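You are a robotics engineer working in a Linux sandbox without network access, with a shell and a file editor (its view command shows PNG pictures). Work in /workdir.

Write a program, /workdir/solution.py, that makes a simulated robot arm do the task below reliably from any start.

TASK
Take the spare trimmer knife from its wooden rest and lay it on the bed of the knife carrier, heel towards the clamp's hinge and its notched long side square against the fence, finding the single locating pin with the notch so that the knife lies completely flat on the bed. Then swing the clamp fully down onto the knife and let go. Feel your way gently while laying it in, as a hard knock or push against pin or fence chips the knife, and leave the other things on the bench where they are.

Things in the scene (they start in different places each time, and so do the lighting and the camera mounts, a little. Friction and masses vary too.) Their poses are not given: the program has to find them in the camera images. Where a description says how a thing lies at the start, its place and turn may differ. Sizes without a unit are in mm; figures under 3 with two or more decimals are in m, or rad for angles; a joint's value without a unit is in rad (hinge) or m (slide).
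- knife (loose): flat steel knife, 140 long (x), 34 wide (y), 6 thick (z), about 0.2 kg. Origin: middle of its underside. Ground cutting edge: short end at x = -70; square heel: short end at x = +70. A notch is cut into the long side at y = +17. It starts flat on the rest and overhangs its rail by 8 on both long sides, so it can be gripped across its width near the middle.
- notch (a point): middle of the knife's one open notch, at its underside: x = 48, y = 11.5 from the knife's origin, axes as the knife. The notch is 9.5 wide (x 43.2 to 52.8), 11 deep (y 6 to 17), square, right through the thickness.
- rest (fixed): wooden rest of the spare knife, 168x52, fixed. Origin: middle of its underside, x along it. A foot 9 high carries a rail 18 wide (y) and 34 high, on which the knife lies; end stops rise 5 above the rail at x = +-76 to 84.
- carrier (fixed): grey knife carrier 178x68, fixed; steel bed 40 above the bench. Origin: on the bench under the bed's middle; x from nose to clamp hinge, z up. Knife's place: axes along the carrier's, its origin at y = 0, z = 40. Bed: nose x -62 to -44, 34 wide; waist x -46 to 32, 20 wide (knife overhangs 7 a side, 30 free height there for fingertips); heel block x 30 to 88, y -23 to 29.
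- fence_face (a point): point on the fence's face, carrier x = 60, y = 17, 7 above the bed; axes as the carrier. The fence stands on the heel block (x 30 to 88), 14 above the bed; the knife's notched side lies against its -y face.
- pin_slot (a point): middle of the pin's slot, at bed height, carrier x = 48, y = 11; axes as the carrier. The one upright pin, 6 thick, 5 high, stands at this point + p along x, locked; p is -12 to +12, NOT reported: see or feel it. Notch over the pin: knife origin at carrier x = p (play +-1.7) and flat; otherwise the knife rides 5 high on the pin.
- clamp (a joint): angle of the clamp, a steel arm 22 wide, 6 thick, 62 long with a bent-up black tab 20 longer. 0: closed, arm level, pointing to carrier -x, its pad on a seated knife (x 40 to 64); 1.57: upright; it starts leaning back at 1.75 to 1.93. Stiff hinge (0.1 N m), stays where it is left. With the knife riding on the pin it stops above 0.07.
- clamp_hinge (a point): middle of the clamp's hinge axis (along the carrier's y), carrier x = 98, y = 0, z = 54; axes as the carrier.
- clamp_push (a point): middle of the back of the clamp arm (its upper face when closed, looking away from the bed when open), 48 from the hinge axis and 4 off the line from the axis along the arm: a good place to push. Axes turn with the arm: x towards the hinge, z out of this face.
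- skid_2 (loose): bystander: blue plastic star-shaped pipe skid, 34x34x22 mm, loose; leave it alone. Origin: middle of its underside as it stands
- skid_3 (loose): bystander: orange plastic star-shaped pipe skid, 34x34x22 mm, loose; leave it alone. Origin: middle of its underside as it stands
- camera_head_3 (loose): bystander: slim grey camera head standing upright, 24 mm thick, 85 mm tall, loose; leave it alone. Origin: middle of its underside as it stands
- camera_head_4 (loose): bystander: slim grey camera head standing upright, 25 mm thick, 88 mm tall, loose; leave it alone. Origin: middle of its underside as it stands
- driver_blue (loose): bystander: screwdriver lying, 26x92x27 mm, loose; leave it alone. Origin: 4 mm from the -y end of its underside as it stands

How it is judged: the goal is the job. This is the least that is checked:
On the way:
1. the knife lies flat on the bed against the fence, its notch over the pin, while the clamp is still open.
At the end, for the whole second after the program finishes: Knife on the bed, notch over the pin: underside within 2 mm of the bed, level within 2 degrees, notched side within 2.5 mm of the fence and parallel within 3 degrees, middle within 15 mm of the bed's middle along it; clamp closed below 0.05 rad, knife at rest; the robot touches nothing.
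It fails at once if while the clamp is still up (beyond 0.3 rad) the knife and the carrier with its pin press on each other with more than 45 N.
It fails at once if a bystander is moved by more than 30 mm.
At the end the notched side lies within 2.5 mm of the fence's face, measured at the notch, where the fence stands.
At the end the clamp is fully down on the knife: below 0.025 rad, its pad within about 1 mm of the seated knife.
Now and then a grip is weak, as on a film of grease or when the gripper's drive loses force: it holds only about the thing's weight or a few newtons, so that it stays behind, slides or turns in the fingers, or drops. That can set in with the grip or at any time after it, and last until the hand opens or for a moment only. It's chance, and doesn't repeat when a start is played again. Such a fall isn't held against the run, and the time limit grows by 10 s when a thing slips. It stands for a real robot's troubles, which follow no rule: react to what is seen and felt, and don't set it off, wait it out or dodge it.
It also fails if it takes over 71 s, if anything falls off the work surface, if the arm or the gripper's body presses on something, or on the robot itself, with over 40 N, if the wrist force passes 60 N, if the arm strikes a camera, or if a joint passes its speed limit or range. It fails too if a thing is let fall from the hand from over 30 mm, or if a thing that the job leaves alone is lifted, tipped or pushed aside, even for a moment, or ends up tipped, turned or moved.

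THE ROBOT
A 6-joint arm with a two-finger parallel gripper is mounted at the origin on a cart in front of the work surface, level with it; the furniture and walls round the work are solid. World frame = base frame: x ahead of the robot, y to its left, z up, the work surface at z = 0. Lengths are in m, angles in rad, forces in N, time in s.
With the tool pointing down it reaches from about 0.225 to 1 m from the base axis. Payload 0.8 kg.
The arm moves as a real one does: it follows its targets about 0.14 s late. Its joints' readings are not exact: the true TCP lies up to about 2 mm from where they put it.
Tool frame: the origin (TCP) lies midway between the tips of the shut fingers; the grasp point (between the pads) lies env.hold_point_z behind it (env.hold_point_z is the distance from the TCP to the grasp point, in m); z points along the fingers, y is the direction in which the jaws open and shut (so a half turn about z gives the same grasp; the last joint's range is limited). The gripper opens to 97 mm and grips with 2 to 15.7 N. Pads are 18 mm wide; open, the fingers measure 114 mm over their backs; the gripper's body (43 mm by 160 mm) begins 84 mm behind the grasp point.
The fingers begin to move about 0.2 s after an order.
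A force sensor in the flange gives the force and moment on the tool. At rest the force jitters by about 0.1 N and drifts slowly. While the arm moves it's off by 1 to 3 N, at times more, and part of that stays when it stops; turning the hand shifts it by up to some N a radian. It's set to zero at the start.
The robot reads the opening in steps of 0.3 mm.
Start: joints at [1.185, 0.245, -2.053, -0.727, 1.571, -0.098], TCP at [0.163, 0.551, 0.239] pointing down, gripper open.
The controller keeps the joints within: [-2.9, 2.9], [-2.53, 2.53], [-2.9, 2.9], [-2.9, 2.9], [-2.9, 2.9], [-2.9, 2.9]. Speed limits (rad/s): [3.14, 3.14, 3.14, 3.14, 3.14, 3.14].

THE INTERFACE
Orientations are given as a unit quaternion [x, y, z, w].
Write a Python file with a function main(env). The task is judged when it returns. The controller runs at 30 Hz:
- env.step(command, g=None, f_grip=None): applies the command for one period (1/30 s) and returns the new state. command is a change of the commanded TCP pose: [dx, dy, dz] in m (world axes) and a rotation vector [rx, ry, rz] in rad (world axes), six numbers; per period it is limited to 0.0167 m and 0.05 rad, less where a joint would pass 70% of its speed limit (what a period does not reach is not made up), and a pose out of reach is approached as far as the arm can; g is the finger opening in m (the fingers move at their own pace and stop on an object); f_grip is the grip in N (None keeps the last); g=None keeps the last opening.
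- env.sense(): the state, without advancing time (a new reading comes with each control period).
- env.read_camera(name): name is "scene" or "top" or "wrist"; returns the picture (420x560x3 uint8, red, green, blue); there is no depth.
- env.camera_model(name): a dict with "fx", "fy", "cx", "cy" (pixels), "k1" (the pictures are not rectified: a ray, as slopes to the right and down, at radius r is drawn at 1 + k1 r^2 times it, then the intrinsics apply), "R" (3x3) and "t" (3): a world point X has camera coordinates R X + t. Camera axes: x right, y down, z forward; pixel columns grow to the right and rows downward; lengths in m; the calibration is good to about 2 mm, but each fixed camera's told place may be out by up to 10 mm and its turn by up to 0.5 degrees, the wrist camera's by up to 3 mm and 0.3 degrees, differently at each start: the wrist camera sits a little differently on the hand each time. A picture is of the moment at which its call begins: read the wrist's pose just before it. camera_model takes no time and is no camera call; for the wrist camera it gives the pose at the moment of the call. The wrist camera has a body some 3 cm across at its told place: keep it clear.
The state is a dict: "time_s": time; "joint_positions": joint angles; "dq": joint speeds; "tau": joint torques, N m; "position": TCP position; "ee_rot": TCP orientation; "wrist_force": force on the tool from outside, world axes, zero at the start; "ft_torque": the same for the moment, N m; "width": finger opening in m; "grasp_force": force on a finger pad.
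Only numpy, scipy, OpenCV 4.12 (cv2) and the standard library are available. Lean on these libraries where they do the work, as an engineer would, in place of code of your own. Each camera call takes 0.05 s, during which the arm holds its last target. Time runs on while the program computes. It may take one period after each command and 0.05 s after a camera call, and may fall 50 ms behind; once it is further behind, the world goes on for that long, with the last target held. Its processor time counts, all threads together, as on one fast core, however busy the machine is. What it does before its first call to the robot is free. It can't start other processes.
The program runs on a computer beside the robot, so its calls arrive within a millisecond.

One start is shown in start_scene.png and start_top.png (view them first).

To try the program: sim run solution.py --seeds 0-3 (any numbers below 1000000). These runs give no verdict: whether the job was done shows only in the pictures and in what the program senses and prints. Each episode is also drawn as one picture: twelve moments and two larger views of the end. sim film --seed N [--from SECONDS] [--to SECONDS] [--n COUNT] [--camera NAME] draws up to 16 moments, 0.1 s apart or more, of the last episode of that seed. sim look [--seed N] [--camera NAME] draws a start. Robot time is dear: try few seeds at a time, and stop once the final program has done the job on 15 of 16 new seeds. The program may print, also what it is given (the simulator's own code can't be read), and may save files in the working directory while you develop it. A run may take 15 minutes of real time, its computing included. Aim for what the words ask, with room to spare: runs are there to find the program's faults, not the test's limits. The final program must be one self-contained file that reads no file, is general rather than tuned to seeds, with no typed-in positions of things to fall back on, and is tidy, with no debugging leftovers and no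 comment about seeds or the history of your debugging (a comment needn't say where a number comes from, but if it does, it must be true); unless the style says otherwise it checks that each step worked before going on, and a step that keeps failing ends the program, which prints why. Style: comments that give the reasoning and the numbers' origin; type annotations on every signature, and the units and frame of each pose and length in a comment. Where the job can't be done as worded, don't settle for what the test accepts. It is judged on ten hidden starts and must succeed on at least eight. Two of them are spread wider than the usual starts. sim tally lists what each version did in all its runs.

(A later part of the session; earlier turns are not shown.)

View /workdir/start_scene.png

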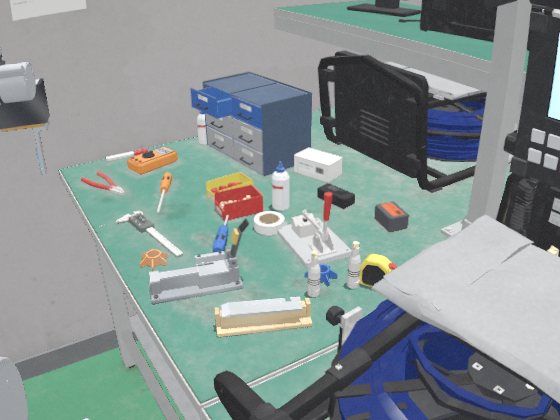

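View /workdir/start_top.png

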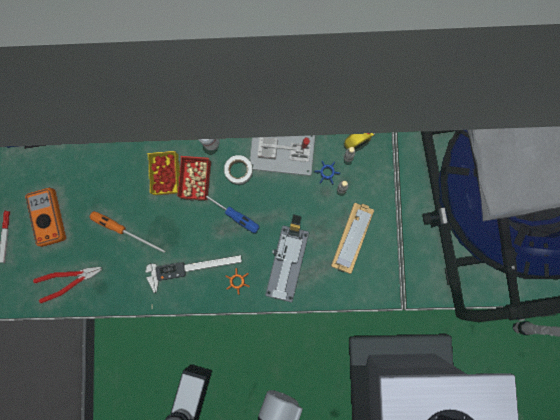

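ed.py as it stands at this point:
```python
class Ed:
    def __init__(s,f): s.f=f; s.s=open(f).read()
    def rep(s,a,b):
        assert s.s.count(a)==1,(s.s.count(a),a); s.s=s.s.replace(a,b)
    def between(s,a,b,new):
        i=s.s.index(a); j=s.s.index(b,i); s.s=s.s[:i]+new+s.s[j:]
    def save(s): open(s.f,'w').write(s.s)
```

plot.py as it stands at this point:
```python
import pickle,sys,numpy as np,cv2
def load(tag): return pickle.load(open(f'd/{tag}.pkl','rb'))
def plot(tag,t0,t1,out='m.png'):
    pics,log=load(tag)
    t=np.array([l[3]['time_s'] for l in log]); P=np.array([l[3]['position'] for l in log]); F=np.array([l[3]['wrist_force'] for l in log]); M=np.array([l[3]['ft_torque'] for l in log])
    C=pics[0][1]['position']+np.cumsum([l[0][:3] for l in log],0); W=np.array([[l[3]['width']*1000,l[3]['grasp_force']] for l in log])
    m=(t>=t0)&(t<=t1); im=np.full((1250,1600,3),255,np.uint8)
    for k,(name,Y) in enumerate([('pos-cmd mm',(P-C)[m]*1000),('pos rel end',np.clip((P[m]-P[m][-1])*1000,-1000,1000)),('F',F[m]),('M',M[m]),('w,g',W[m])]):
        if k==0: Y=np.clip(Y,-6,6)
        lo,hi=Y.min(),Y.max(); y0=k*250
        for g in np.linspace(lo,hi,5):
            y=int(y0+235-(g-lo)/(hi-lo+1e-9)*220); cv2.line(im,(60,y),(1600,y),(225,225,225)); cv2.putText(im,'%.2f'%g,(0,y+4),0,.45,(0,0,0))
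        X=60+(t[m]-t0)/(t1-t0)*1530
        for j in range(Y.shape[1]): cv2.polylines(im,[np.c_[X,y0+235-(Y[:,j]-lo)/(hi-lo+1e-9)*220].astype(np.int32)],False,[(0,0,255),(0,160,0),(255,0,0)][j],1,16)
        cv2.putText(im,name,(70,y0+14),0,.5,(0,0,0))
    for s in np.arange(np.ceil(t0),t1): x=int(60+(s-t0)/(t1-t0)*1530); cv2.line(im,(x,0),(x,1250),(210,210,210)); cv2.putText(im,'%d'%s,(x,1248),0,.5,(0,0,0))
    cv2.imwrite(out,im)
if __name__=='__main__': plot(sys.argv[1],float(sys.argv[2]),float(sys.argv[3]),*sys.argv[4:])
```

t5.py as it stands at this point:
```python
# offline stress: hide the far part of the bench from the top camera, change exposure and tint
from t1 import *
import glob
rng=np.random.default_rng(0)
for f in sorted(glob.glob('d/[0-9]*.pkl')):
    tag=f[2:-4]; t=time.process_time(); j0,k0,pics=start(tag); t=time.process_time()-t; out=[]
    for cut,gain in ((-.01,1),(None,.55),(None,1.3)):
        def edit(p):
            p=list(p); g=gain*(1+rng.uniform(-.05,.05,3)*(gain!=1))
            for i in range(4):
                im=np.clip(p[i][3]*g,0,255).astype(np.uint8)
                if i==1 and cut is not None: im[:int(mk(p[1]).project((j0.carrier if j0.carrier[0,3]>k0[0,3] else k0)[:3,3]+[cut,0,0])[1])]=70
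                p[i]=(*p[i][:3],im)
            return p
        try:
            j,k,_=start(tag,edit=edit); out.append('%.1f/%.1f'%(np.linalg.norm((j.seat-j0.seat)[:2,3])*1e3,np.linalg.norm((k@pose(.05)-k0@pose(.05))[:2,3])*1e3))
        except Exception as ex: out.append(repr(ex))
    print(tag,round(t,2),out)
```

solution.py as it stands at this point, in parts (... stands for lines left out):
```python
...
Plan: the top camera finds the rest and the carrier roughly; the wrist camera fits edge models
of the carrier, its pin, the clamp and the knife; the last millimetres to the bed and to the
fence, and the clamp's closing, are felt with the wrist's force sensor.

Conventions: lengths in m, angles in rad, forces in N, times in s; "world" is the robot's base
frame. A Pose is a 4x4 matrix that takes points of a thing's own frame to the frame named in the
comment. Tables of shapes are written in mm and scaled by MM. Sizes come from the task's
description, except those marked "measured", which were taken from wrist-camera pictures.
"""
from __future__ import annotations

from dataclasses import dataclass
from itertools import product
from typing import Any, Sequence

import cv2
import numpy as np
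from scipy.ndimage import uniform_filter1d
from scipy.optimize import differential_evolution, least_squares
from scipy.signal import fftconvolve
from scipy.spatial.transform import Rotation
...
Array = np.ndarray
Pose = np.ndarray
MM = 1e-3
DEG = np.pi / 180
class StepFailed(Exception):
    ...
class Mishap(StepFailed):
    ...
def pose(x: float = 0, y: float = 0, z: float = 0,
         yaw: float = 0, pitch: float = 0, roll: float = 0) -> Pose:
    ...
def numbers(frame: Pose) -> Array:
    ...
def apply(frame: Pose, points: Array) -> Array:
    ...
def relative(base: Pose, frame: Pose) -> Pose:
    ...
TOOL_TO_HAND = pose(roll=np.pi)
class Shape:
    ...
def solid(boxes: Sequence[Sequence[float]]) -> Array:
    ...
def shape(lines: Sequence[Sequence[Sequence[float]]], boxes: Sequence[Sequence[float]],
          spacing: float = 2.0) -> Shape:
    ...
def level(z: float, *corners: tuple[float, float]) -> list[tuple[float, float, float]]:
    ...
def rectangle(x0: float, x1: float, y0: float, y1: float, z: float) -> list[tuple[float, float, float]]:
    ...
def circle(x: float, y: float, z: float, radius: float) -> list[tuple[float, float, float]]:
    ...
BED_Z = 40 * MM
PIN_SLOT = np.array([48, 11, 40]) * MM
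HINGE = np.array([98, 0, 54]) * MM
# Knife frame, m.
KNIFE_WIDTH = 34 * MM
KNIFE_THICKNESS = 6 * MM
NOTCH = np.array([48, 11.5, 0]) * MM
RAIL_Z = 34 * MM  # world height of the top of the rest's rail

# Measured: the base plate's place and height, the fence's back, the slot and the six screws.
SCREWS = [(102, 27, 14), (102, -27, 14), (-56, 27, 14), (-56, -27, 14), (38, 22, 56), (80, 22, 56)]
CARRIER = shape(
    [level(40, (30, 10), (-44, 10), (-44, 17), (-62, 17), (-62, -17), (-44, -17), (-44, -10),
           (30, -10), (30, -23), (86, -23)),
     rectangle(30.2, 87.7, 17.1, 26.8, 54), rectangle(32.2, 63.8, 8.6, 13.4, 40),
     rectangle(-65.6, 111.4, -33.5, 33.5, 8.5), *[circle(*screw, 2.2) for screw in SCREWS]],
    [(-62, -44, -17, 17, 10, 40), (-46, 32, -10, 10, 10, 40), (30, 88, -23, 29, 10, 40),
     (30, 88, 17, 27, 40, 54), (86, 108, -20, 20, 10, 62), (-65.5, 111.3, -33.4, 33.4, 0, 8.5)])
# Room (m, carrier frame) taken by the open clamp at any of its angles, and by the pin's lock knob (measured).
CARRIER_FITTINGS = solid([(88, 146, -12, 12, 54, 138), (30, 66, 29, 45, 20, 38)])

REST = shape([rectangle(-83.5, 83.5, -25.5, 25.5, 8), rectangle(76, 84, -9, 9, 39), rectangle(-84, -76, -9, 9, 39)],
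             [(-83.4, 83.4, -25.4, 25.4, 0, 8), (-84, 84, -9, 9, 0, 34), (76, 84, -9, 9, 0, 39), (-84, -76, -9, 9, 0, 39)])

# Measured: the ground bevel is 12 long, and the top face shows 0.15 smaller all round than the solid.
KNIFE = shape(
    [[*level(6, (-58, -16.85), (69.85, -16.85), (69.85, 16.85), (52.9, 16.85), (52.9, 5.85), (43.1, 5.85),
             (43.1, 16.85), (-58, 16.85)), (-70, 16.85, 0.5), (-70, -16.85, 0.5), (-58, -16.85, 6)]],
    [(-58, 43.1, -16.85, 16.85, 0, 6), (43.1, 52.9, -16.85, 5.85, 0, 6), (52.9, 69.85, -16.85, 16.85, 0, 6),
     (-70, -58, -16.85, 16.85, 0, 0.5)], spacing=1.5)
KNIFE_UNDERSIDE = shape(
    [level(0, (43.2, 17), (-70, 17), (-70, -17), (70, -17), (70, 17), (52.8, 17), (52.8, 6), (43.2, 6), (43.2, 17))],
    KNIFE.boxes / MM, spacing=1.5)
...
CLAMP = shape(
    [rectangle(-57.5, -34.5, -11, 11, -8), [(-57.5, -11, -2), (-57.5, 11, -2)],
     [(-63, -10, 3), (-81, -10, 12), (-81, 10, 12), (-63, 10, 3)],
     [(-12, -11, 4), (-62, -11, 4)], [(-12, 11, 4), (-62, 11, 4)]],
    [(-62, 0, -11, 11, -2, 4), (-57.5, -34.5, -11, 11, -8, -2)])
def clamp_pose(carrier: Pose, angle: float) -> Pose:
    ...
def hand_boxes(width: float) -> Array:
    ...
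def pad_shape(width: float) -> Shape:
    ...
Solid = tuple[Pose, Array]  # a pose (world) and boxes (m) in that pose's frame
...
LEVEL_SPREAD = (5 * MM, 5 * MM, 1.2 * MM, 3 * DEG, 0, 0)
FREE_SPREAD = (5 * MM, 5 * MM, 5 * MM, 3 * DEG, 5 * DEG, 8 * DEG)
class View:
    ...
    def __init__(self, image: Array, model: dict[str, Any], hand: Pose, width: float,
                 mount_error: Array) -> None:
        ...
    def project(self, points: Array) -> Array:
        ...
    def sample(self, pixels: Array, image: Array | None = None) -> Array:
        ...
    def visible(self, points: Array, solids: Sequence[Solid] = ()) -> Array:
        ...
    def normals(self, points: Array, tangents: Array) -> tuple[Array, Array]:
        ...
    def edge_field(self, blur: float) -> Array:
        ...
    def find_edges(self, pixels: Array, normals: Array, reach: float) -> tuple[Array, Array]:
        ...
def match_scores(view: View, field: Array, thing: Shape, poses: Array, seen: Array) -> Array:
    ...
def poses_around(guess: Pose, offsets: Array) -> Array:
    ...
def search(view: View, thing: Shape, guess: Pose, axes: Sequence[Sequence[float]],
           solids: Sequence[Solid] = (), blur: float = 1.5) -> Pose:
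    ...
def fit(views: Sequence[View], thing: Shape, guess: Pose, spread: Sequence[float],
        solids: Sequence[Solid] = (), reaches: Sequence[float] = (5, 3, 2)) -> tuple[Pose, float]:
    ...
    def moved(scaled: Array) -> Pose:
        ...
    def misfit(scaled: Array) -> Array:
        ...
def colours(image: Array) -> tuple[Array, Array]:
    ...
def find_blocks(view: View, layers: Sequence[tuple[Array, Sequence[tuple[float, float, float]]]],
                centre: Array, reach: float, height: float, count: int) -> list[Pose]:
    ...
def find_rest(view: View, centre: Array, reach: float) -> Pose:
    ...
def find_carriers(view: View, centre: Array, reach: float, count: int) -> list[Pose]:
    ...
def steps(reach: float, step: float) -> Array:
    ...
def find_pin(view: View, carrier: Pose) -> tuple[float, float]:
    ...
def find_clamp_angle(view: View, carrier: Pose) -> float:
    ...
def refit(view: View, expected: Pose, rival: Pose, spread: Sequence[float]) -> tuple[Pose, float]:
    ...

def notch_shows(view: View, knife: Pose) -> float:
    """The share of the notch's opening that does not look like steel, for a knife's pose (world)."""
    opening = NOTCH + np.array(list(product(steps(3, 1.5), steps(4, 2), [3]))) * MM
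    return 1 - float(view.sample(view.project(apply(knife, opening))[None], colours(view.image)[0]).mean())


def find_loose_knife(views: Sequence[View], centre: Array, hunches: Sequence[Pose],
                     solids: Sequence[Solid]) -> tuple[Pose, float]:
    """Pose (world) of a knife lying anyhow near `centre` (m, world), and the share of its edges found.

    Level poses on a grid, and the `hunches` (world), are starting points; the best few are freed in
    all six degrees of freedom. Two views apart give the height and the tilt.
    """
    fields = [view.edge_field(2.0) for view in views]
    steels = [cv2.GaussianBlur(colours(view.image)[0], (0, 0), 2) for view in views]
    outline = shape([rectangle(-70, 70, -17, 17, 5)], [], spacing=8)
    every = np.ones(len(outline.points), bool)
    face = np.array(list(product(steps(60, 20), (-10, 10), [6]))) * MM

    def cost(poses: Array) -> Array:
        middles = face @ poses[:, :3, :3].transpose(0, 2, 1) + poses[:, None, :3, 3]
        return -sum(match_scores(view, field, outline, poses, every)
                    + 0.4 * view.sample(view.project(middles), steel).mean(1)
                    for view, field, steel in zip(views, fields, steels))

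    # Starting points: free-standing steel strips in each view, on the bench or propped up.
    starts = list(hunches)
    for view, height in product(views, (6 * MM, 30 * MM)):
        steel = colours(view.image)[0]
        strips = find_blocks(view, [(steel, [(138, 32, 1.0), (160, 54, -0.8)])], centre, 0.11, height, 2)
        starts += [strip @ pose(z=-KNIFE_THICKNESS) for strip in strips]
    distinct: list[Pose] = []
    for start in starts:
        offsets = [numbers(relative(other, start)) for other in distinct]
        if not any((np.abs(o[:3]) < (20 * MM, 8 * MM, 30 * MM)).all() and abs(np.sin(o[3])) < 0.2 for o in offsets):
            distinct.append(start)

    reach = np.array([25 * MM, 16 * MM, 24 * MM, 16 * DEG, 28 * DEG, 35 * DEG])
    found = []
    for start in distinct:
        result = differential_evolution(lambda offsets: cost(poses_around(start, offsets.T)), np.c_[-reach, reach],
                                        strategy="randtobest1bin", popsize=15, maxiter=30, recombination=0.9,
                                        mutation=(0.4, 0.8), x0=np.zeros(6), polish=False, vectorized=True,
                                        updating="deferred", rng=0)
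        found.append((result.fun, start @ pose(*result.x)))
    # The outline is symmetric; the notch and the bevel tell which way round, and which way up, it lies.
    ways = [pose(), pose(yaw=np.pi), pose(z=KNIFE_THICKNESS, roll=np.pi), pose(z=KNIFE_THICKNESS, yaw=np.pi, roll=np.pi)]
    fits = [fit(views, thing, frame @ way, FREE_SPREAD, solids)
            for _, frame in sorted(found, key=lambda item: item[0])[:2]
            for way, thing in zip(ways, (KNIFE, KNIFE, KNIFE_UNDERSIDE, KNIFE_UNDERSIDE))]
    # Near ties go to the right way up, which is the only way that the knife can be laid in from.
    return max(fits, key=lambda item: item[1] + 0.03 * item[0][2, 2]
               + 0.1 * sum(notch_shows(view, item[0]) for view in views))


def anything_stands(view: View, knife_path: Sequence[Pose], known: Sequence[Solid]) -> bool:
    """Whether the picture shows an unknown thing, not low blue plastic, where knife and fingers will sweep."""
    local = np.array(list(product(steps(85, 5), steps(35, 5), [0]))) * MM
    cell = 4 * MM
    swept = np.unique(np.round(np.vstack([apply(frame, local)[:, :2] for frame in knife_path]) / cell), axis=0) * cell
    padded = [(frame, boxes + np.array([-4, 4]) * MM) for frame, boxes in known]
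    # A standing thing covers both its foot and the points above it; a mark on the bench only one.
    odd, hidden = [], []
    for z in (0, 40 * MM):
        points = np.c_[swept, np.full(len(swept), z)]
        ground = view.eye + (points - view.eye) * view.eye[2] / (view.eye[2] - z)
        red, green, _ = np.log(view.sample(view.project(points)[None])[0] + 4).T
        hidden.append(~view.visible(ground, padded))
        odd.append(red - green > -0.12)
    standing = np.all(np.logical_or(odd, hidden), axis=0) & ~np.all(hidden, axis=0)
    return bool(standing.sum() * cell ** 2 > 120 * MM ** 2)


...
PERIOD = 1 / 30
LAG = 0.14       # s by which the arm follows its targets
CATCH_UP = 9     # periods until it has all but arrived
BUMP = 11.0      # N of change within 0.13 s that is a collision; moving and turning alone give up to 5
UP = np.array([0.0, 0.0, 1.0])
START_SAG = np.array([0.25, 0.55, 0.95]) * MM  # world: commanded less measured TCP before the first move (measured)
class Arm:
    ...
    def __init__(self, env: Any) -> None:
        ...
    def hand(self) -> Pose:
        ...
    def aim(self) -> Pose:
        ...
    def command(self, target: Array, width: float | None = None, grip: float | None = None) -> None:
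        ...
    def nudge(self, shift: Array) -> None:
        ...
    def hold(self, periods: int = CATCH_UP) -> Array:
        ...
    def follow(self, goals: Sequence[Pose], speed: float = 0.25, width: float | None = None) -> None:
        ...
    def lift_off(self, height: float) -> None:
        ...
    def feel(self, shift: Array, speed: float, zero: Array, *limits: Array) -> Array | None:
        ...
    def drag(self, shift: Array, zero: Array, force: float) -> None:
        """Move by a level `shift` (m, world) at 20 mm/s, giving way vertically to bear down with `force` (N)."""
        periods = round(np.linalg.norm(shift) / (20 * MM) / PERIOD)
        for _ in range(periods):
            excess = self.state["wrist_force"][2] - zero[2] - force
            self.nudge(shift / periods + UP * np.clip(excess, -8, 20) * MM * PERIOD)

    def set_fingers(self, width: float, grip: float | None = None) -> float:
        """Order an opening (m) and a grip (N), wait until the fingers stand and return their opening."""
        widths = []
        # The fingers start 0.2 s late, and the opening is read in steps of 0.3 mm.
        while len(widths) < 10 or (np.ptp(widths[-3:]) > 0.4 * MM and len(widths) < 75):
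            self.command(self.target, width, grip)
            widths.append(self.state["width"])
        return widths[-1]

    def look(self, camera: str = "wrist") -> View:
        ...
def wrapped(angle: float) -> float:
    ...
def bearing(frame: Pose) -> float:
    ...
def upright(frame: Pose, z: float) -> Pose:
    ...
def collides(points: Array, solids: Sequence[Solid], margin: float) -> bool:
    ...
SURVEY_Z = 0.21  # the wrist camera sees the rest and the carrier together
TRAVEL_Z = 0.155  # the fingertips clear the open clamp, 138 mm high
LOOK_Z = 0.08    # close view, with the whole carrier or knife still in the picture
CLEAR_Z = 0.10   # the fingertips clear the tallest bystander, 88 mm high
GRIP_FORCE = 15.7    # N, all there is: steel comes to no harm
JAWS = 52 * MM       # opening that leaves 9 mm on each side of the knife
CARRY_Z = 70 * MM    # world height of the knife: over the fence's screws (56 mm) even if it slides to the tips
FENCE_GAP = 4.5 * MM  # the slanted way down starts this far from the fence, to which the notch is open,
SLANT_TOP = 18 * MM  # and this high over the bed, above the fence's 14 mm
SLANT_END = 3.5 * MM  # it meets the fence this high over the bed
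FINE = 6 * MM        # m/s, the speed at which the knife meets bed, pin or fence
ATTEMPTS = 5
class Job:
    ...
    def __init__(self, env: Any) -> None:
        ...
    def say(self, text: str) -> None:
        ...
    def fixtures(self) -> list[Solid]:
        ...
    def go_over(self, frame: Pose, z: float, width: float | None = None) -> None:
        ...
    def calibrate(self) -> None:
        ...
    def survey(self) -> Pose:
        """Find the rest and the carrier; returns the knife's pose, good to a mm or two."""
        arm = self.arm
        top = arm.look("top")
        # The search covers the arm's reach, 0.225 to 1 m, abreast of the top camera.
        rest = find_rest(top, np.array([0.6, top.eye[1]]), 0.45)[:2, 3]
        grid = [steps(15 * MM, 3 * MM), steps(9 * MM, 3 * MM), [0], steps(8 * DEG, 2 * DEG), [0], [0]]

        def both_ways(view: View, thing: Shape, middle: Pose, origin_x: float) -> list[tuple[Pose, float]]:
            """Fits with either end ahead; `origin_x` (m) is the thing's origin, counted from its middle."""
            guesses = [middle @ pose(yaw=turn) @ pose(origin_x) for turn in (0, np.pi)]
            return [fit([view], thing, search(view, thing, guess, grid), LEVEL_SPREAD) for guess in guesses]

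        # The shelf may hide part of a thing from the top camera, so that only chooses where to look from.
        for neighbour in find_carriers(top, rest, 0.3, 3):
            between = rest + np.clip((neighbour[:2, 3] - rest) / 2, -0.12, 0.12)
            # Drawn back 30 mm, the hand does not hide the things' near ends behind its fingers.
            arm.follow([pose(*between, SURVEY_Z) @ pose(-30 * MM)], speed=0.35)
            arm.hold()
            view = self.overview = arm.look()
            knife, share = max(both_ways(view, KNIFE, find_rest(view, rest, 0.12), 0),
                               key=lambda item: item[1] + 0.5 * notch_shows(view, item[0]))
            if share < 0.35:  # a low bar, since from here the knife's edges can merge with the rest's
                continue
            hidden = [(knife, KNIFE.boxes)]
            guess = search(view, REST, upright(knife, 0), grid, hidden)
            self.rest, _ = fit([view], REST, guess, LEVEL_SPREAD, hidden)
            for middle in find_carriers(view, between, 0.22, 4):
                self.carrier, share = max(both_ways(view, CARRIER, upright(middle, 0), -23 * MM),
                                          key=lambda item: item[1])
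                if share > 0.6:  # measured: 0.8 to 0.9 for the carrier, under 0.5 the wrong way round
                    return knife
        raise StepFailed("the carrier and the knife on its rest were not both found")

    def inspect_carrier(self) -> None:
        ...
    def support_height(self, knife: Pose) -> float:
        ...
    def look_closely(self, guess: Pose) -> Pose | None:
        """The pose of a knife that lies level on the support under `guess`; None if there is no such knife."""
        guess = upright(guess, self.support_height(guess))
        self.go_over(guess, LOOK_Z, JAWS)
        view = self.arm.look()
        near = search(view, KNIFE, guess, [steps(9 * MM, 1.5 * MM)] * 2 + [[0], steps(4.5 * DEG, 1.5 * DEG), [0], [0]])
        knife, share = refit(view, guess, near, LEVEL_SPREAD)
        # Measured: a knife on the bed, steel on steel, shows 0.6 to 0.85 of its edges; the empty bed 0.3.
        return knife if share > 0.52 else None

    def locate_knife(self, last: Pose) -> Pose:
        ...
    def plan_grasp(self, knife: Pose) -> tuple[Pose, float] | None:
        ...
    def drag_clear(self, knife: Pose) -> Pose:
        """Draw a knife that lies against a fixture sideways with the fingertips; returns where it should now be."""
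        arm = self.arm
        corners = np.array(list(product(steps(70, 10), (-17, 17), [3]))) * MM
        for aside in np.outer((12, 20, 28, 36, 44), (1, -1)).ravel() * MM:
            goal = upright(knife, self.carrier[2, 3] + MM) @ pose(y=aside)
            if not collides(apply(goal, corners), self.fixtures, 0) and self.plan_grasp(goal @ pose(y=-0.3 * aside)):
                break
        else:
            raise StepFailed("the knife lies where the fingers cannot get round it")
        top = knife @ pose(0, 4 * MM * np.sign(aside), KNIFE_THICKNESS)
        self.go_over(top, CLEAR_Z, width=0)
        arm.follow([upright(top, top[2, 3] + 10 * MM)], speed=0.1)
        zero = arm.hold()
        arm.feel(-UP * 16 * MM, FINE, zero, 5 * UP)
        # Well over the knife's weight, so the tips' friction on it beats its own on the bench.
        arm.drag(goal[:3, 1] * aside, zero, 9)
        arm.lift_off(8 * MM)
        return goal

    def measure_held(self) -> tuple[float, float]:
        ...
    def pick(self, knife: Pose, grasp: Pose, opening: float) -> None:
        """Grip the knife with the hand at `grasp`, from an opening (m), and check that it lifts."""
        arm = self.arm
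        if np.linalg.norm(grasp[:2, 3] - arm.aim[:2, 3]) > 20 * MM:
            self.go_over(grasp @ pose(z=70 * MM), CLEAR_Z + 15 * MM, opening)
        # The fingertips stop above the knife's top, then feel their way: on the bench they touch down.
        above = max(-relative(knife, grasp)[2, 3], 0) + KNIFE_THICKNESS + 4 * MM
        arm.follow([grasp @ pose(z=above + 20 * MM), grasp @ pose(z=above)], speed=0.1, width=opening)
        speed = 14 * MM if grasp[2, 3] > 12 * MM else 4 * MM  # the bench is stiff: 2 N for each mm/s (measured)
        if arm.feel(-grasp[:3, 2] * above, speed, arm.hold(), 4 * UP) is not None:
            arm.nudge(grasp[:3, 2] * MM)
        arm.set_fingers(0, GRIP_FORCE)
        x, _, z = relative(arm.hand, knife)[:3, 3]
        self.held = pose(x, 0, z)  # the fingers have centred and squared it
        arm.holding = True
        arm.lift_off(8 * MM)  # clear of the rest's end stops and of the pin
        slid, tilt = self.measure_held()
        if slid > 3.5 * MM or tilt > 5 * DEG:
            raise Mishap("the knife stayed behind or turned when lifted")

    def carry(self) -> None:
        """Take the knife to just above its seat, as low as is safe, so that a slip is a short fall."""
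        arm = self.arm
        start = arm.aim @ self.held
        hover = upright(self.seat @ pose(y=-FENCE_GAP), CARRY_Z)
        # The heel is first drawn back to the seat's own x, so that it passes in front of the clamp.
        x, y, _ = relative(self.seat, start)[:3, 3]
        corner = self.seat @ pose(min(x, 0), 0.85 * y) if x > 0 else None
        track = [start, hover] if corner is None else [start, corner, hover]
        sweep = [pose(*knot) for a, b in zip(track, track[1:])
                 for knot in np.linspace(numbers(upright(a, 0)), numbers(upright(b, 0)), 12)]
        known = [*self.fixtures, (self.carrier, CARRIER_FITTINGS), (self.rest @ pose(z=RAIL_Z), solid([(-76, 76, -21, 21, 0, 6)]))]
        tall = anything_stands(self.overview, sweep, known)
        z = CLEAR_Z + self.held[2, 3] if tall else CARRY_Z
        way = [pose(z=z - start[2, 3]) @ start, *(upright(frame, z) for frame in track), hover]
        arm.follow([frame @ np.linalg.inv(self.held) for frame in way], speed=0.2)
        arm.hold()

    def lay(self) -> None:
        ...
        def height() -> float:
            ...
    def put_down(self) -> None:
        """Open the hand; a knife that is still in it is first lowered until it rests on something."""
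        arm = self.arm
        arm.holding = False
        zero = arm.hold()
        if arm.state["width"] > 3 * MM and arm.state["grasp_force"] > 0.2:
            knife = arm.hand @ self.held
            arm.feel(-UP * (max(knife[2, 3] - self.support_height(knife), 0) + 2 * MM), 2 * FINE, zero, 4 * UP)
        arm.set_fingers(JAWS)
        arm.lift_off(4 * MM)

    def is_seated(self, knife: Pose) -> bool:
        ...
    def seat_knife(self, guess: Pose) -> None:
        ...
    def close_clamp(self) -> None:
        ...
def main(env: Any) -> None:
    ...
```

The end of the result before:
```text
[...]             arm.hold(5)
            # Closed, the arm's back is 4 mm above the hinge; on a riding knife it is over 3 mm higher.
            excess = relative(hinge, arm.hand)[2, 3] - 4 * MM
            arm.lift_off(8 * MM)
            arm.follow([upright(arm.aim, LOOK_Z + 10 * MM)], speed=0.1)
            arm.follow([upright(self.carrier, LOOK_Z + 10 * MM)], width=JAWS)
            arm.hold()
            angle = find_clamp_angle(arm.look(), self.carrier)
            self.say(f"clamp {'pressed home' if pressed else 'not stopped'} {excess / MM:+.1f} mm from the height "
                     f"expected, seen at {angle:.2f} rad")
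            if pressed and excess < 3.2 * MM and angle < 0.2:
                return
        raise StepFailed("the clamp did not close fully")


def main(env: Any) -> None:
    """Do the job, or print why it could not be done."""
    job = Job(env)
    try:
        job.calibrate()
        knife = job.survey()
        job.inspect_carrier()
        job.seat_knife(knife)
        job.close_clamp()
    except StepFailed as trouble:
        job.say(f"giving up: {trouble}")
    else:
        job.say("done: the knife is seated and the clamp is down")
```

```bash
cd /workdir; python3 - <<'E'
from ed import *
e=Ed('a_vision.py')
e.rep("""description, except those marked "measured", which were taken from wrist-camera pictures.""","""description; those marked "measured" were taken from the robot's own pictures and readings.""")
e.rep("from typing import","from operator import itemgetter\nfrom typing import")
e.between("REST = shape(","\n# Measured: the ground",'''# The foot's edges are rounded, so its outline shows 0.5 inside its size.
REST = shape(
    [rectangle(-83.5, 83.5, -25.5, 25.5, 8), rectangle(76, 84, -9, 9, 39), rectangle(-84, -76, -9, 9, 39)],
    [(-83.4, 83.4, -25.4, 25.4, 0, 8), (-84, 84, -9, 9, 0, 34), (76, 84, -9, 9, 0, 39), (-84, -76, -9, 9, 0, 39)])
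SPARE_KNIFE_ROOM = solid([(-76, 76, -21, 21, 34, 40)])  # m, rest frame: where the knife may lie at the start
''')
e.rep("# Measured: the base plate's place and height, the fence's back, the slot and the six screws.","# Measured: the base plate's place and height, the fence's back, the slot, the hinge block, the six screws.")
e.save()
e=Ed('b_task.py')
e.s=e.s.replace("key=lambda item: item[1])","key=itemgetter(1))").replace("key=lambda item: item[0])","key=itemgetter(0))")
e.rep("""    Level poses on a grid, and the `hunches` (world), are starting points; the best few are freed in
    all six degrees of freedom. Two views apart give the height and the tilt.""","""    Its outline is sought in all six degrees of freedom round each strip of steel colour, and round
    the `hunches` (world). Two views apart give the height and the tilt.""")
e.rep("""    def cost(poses: Array) -> Array:
        middles""","""    def cost(offsets: Array, start: Pose) -> Array:
        \"\"\"Low where the outline lies on edges and the face on steel, for (6, n) offsets from a pose.\"\"\"
        poses = poses_around(start, offsets.T)
        middles""")
e.rep("differential_evolution(lambda offsets: cost(poses_around(start, offsets.T)), np.c_[-reach, reach],","differential_evolution(cost, np.c_[-reach, reach], args=(start,),")
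e.rep("    ways = [pose(), pose(yaw=np.pi), pose(z=KNIFE_THICKNESS, roll=np.pi), pose(z=KNIFE_THICKNESS, yaw=np.pi, roll=np.pi)]\n","    over = pose(z=KNIFE_THICKNESS, roll=np.pi)\n    ways = [pose(), pose(yaw=np.pi), over, pose(yaw=np.pi) @ over]\n")
e.between("    # Near ties go","\n\ndef anything",'''    return best_way_round(views, fits)
''')
e.rep('''def find_loose_knife(''','''def best_way_round(views: Sequence[View], fits: Sequence[tuple[Pose, float]]) -> tuple[Pose, float]:
    """Of fits (pose in the world, share of edges) to one outline, the one with the notch in the right place."""
    # A near tie goes to the right way up, since a knife seldom turns over in a short fall.
    merits = [share + 0.3 * np.mean([notch_shows(view, knife) for view in views]) + 0.03 * knife[2, 2]
              for knife, share in fits]
    return fits[np.argmax(merits)]


def find_loose_knife(''')
e.rep("""            knife, share = max(both_ways(view, KNIFE, find_rest(view, rest, 0.12), 0),
                               key=lambda item: item[1] + 0.5 * notch_shows(view, item[0]))
""","""            knife, share = best_way_round([view], both_ways(view, KNIFE, find_rest(view, rest, 0.12), 0))
""")
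e.rep("""        for neighbour in find_carriers(top, rest, 0.3, 3):
            between = rest + np.clip((neighbour[:2, 3] - rest) / 2, -0.12, 0.12)
""","""        halfway = np.clip((find_carriers(top, rest, 0.3, 1)[0][:2, 3] - rest) / 2, -0.12, 0.12)
        for between in rest + np.array([halfway, (0, 0.08), (0, -0.08)]):
""")
e.rep("so that only chooses where to look from.","so that only chooses where to look from:\n        # halfway to the likeliest carrier, and failing that, from either side of the rest.")
e.rep("measured: 0.8 to 0.9 for","measured: about 0.85 for")
e.rep("0.6 to 0.85 of its","0.6 to 0.9 of its")
e.rep("""grip: float | None = None) -> float:
        \"\"\"Order an opening (m) and a grip (N), wait until the fingers stand and return their opening.\"\"\"""","""grip: float | None = None) -> None:
        \"\"\"Order an opening (m) and a grip (N), and wait until the fingers stand.\"\"\"""")
e.rep("        return widths[-1]\n","")
e.rep("""        corner = self.seat @ pose(min(x, 0), 0.85 * y) if x > 0 else None
        track = [start, hover] if corner is None else [start, corner, hover]
""","""        track = [start, self.seat @ pose(0, 0.85 * y), hover] if x > 0 else [start, hover]
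""")
e.rep("(self.rest @ pose(z=RAIL_Z), solid([(-76, 76, -21, 21, 0, 6)]))","(self.rest, SPARE_KNIFE_ROOM)")
e.rep("""            arm.feel(-UP * (max(knife[2, 3] - self.support_height(knife), 0) + 2 * MM), 2 * FINE, zero, 4 * UP)
""","""            drop = max(knife[2, 3] - self.support_height(knife), 0) + 2 * MM
            arm.feel(-UP * drop, 1.5 * FINE, zero, 6 * UP)  # 6 N turns a tilted knife level between the pads
""")
e.rep("6 N turns a tilted knife level between the pads","6 N, so that a tilted knife is pressed level")
e.rep("""        # The fingertips stop above""","""        # The fingertips stop above""")
e.rep("""        if np.linalg.norm(grasp[:2, 3] - arm.aim[:2, 3]) > 20 * MM:
            self.go_over(grasp @""","""        if np.linalg.norm(grasp[:2, 3] - arm.aim[:2, 3]) > 20 * MM or grasp[2, 2] < np.cos(5 * DEG):
            self.go_over(grasp @""")
e.rep("""        if slid > 3.5 * MM or""","""        if slid > 3.5 * MM or""")
e.rep("""        for aside in np.outer(""","""        # The shortest way that leaves room for the fingers, even if the knife follows only 70% of it.
        for aside in np.outer(""")
e.save()
E
cat > inject2.py <<'E'
_fp=find_pin
def find_pin(v,c):
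    s,q=_fp(v,c); return s+(0.0035 if s<0 else -0.0035),q
E
cat > verbose.py <<'E'
def _sh(T): n=numbers(T); return np.round(np.r_[n[:3]/MM,n[3:]/DEG],1).tolist()
_lk=Job.locate_knife
def _l(s,last):
    k=_lk(s,last); p=s.plan_grasp(k); s.say(f'DBG at seat {_sh(relative(s.seat,k))} rest {_sh(relative(s.rest,k))} plan {p and (_sh(relative(k,p[0]))[:3],p[1])}'); return k
Job.locate_knife=_l
_fl=find_loose_knife
def find_loose_knife(*a):
    k,q=_fl(*a); print('DBG loose',_sh(k),q); return k,q
E
cat > mk.sh <<'E'
cat a_vision.py b_task.py > solution.py; cat solution.py harness.py verbose.py > dev.py
cat dev.py inject.py > devdrop.py; cat dev.py inject2.py > devpin.py
E
sed -i 's/s.at=18+int(\(.*\))%45/s.at=22+int(\1)%24/' inject.py; sh mk.sh; awk 'length>120{print FILENAME": "FNR}' solution.py
python3 - <<'E'
from plot import *
import glob
r=[]
for f in sorted(glob.glob('d/[0-9]*.pkl')):
    _,log=load(f[2:-4]); F=np.array([l[3]['wrist_force'] for l in log]); G=np.array([l[3]['grasp_force'] for l in log]); v=np.array([np.linalg.norm(l[0][:3])*30 for l in log])
    d=np.linalg.norm(F[4:]-F[:-4],axis=1); m=(v[4:]>.04)&(v[:-4]>.04); r.append(d[m].max().round(1))
print(np.array(r))
E
F='-e drawn -e printed -e stands'
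sim run devdrop.py --seeds 17-22 | grep -v $F; sim run devpin.py --seeds 23 | grep -v $F
```

```text
[ 4.9  4.4 15.   4.7  6.6  7.2  5.3  5.   5.9  6.   5.   4.6  5.5  4.6
  6.   5.3  4.3]
seed 17: ran (41.18 s, 3.01 s of it while the program computed)
  peaks (forces smoothed over 0.04 s; joint_speed as a share of its limit): {'wrist_N': 11.83, 'joint_speed': 0.47}
    tag 74655
      7.2 s  DBG at seat [3.5, 148.5, -4.7, -42.3, 0.0, 0.0] rest [-2.0, -1.3, 34.3, 0.8, 0.0, 0.0] plan ([0.0, 0.0, -14.0], 0.052000000000000005)
    INJECTED 36 12.0333
     12.1 s  the knife is not between the fingers
    DBG loose [403.2, 304.3, -1.3, -35.7, 0.1, -0.9] 0.9857723577235772
     18.7 s  DBG at seat [-31.0, 99.3, -38.8, -41.2, 0.0, 0.0] rest [6.4, -60.8, 0.2, 1.9, 0.0, 0.0] plan ([-0.0, 0.0, -2.0], 0.042)
     31.0 s  DBG at seat [-0.0, 0.0, 0.9, -0.2, 0.0, 0.0] rest [96.8, -112.2, 39.9, 42.8, 0.0, 0.0] plan ([0.0, 0.0, -14.0], 0.052000000000000005)
     31.0 s  notch +0.0 mm from the pin, +0.2 mm from the fence, askew -0.2 deg
     39.6 s  clamp pressed home +1.4 mm from the height expected, seen at 0.00 rad
     39.6 s  done: the knife is seated and the clamp is down
seed 18: ran (19.28 s, 2.63 s of it while the program computed)
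  peaks (forces smoothed over 0.04 s; joint_speed as a share of its limit): {'wrist_N': 2.13, 'joint_speed': 0.26}
    tag 90487
      7.1 s  DBG at seat [68.3, -99.2, -4.9, 9.2, 0.0, 0.0] rest [-3.4, -1.2, 34.5, 2.9, 0.0, 0.0] plan ([0.0, -0.0, -14.0], 0.052000000000000005)
    INJECTED 39 11.9333
     12.0 s  the knife is not between the fingers
    DBG loose [420.0, 302.4, 4.6, -7.2, -0.1, -179.9] 0.9448979591836735
     17.2 s  giving up: the knife lies on its edge or upside down, and this program cannot turn it over
seed 19: ran (40.88 s, 2.51 s of it while the program computed)
  peaks (forces smoothed over 0.04 s; joint_speed as a share of its limit): {'wrist_N': 10.39, 'joint_speed': 0.28}
    tag 32528
      6.8 s  DBG at seat [78.9, -152.5, -4.9, -5.9, 0.0, 0.0] rest [0.8, 0.8, 34.1, -0.6, 0.0, 0.0] plan ([0.0, 0.0, -14.0], 0.052000000000000005)
    INJECTED 41 11.7583
     11.9 s  the knife is not between the fingers
    DBG loose [398.3, 299.0, -1.0, -31.5, 0.2, 0.7] 0.9827586206896551
     18.5 s  DBG at seat [2.0, -84.6, -38.5, -16.6, 0.0, 0.0] rest [-82.1, 61.2, 0.5, -11.3, 0.0, 0.0] plan ([0.0, 0.0, -2.0], 0.042)
     30.6 s  DBG at seat [0.1, 0.2, 0.9, -0.6, 0.0, 0.0] rest [-91.8, 145.5, 40.0, 4.8, 0.0, 0.0] plan ([0.0, 0.0, -14.0], 0.052000000000000005)
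     30.6 s  notch +0.2 mm from the pin, +0.3 mm from the fence, askew -0.6 deg
     39.2 s  clamp pressed home +1.3 mm from the height expected, seen at 0.02 rad
     39.2 s  done: the knife is seated and the clamp is down
seed 20: ran (47.64 s, 2.69 s of it while the program computed)
  peaks (forces smoothed over 0.04 s; joint_speed as a share of its limit): {'wrist_N': 15.56, 'joint_speed': 0.37}
    tag 27025
      6.8 s  DBG at seat [4.4, -195.8, -5.2, 28.1, 0.0, 0.0] rest [-2.2, 0.1, 33.2, -1.7, 0.0, 0.0] plan ([-0.0, -0.0, -14.0], 0.052000000000000005)
    INJECTED 29 11.35
     11.4 s  the knife is not between the fingers
    DBG loose [386.5, 270.8, -0.0, 36.2, 0.3, 1.9] 0.9425051334702259
     17.8 s  DBG at seat [-17.2, -146.6, -38.9, 34.9, 0.0, 0.0] rest [3.6, 53.5, -0.6, 5.1, 0.0, 0.0] plan None
     17.8 s  no room for the fingers; drawing the knife clear
     24.1 s  DBG at seat [-24.0, -137.6, -39.0, 35.0, 0.0, 0.0] rest [2.1, 64.7, -0.6, 5.3, 0.0, 0.0] plan ([-0.0, -0.0, -2.0], 0.052000000000000005)
     37.5 s  DBG at seat [0.0, 0.4, 0.4, -0.7, 0.0, 0.0] rest [91.5, 172.5, 38.8, -30.5, 0.0, 0.0] plan ([0.0, 0.0, -14.0], 0.052000000000000005)
     37.5 s  notch +0.2 mm from the pin, +0.2 mm from the fence, askew -0.7 deg
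     46.3 s  clamp pressed home +0.3 mm from the height expected, seen at 0.00 rad
     46.3 s  done: the knife is seated and the clamp is down
seed 21: ran (17.9 s, 1.42 s of it while the program computed)
  peaks (forces smoothed over 0.04 s; joint_speed as a share of its limit): {'wrist_N': 2.68, 'joint_speed': 0.25}
    tag 88612
      6.1 s  DBG at seat [109.2, 103.4, -4.9, 1.8, 0.0, 0.0] rest [0.7, -1.2, 34.2, 3.3, 0.0, 0.0] plan ([0.0, 0.0, -14.0], 0.052000000000000005)
    INJECTED 35 10.8333
     10.9 s  the knife is not between the fingers
    DBG loose [465.5, 297.0, 4.8, -13.3, -0.2, -178.6] 0.8910256410256411
     15.9 s  giving up: the knife lies on its edge or upside down, and this program cannot turn it over
seed 22: ran (39.77 s, 1.0 s of it while the program computed)
  peaks (forces smoothed over 0.04 s; joint_speed as a share of its limit): {'wrist_N': 15.54, 'joint_speed': 0.41}
    tag 17771
      5.7 s  DBG at seat [2.6, -160.3, -4.9, 31.7, 0.0, 0.0] rest [-1.3, 1.7, 34.8, -0.2, 0.0, 0.0] plan ([-0.0, -0.0, -14.0], 0.052000000000000005)
      9.6 s  the knife has slid -3.1 mm in the fingers
    INJECTED 39 10.5917
     10.7 s  the knife is not between the fingers
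    DBG loose [460.2, 301.3, -0.2, 25.3, -0.6, 0.2] 0.9137577002053389
     17.3 s  DBG at seat [-15.4, -88.3, -39.0, 19.6, 0.0, 0.0] rest [21.4, 72.3, 0.7, -12.3, 0.0, 0.0] plan ([0.0, 0.0, -2.0], 0.052000000000000005)
     29.5 s  DBG at seat [0.4, 0.2, 0.8, -0.2, 0.0, 0.0] rest [81.6, 139.2, 40.5, -32.1, 0.0, 0.0] plan ([0.0, 0.0, -14.0], 0.052000000000000005)
     29.5 s  notch +0.5 mm from the pin, -0.1 mm from the fence, askew -0.2 deg
     38.2 s  clamp pressed home +1.0 mm from the height expected, seen at 0.04 rad
     38.2 s  done: the knife is seated and the clamp is down
6 run
seed 23: ran (40.28 s, 0.59 s of it while the program computed)
  peaks (forces smoothed over 0.04 s; joint_speed as a share of its limit): {'wrist_N': 15.67, 'joint_speed': 0.42}
    tag 99305
      5.6 s  DBG at seat [-45.7, -133.9, -5.4, 31.2, 0.0, 0.0] rest [-0.1, 1.1, 32.2, -2.7, 0.0, 0.0] plan ([-0.0, -0.0, -14.0], 0.052000000000000005)
     14.6 s  the knife is not down on the bed; lifting it to try again
     18.9 s  the knife is not down on the bed; lifting it to try again
     23.3 s  the knife is not down on the bed; lifting it to try again
     30.1 s  DBG at seat [-2.3, 0.2, 0.9, -0.0, 0.0, 0.0] rest [110.8, 88.2, 38.5, -33.9, 0.0, 0.0] plan ([0.0, 0.0, -14.0], 0.052000000000000005)
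     30.1 s  notch -2.2 mm from the pin, -0.2 mm from the fence, askew -0.0 deg
     38.8 s  clamp pressed home +0.5 mm from the height expected, seen at 0.04 rad
     38.8 s  done: the knife is seated and the clamp is down
1 run
```

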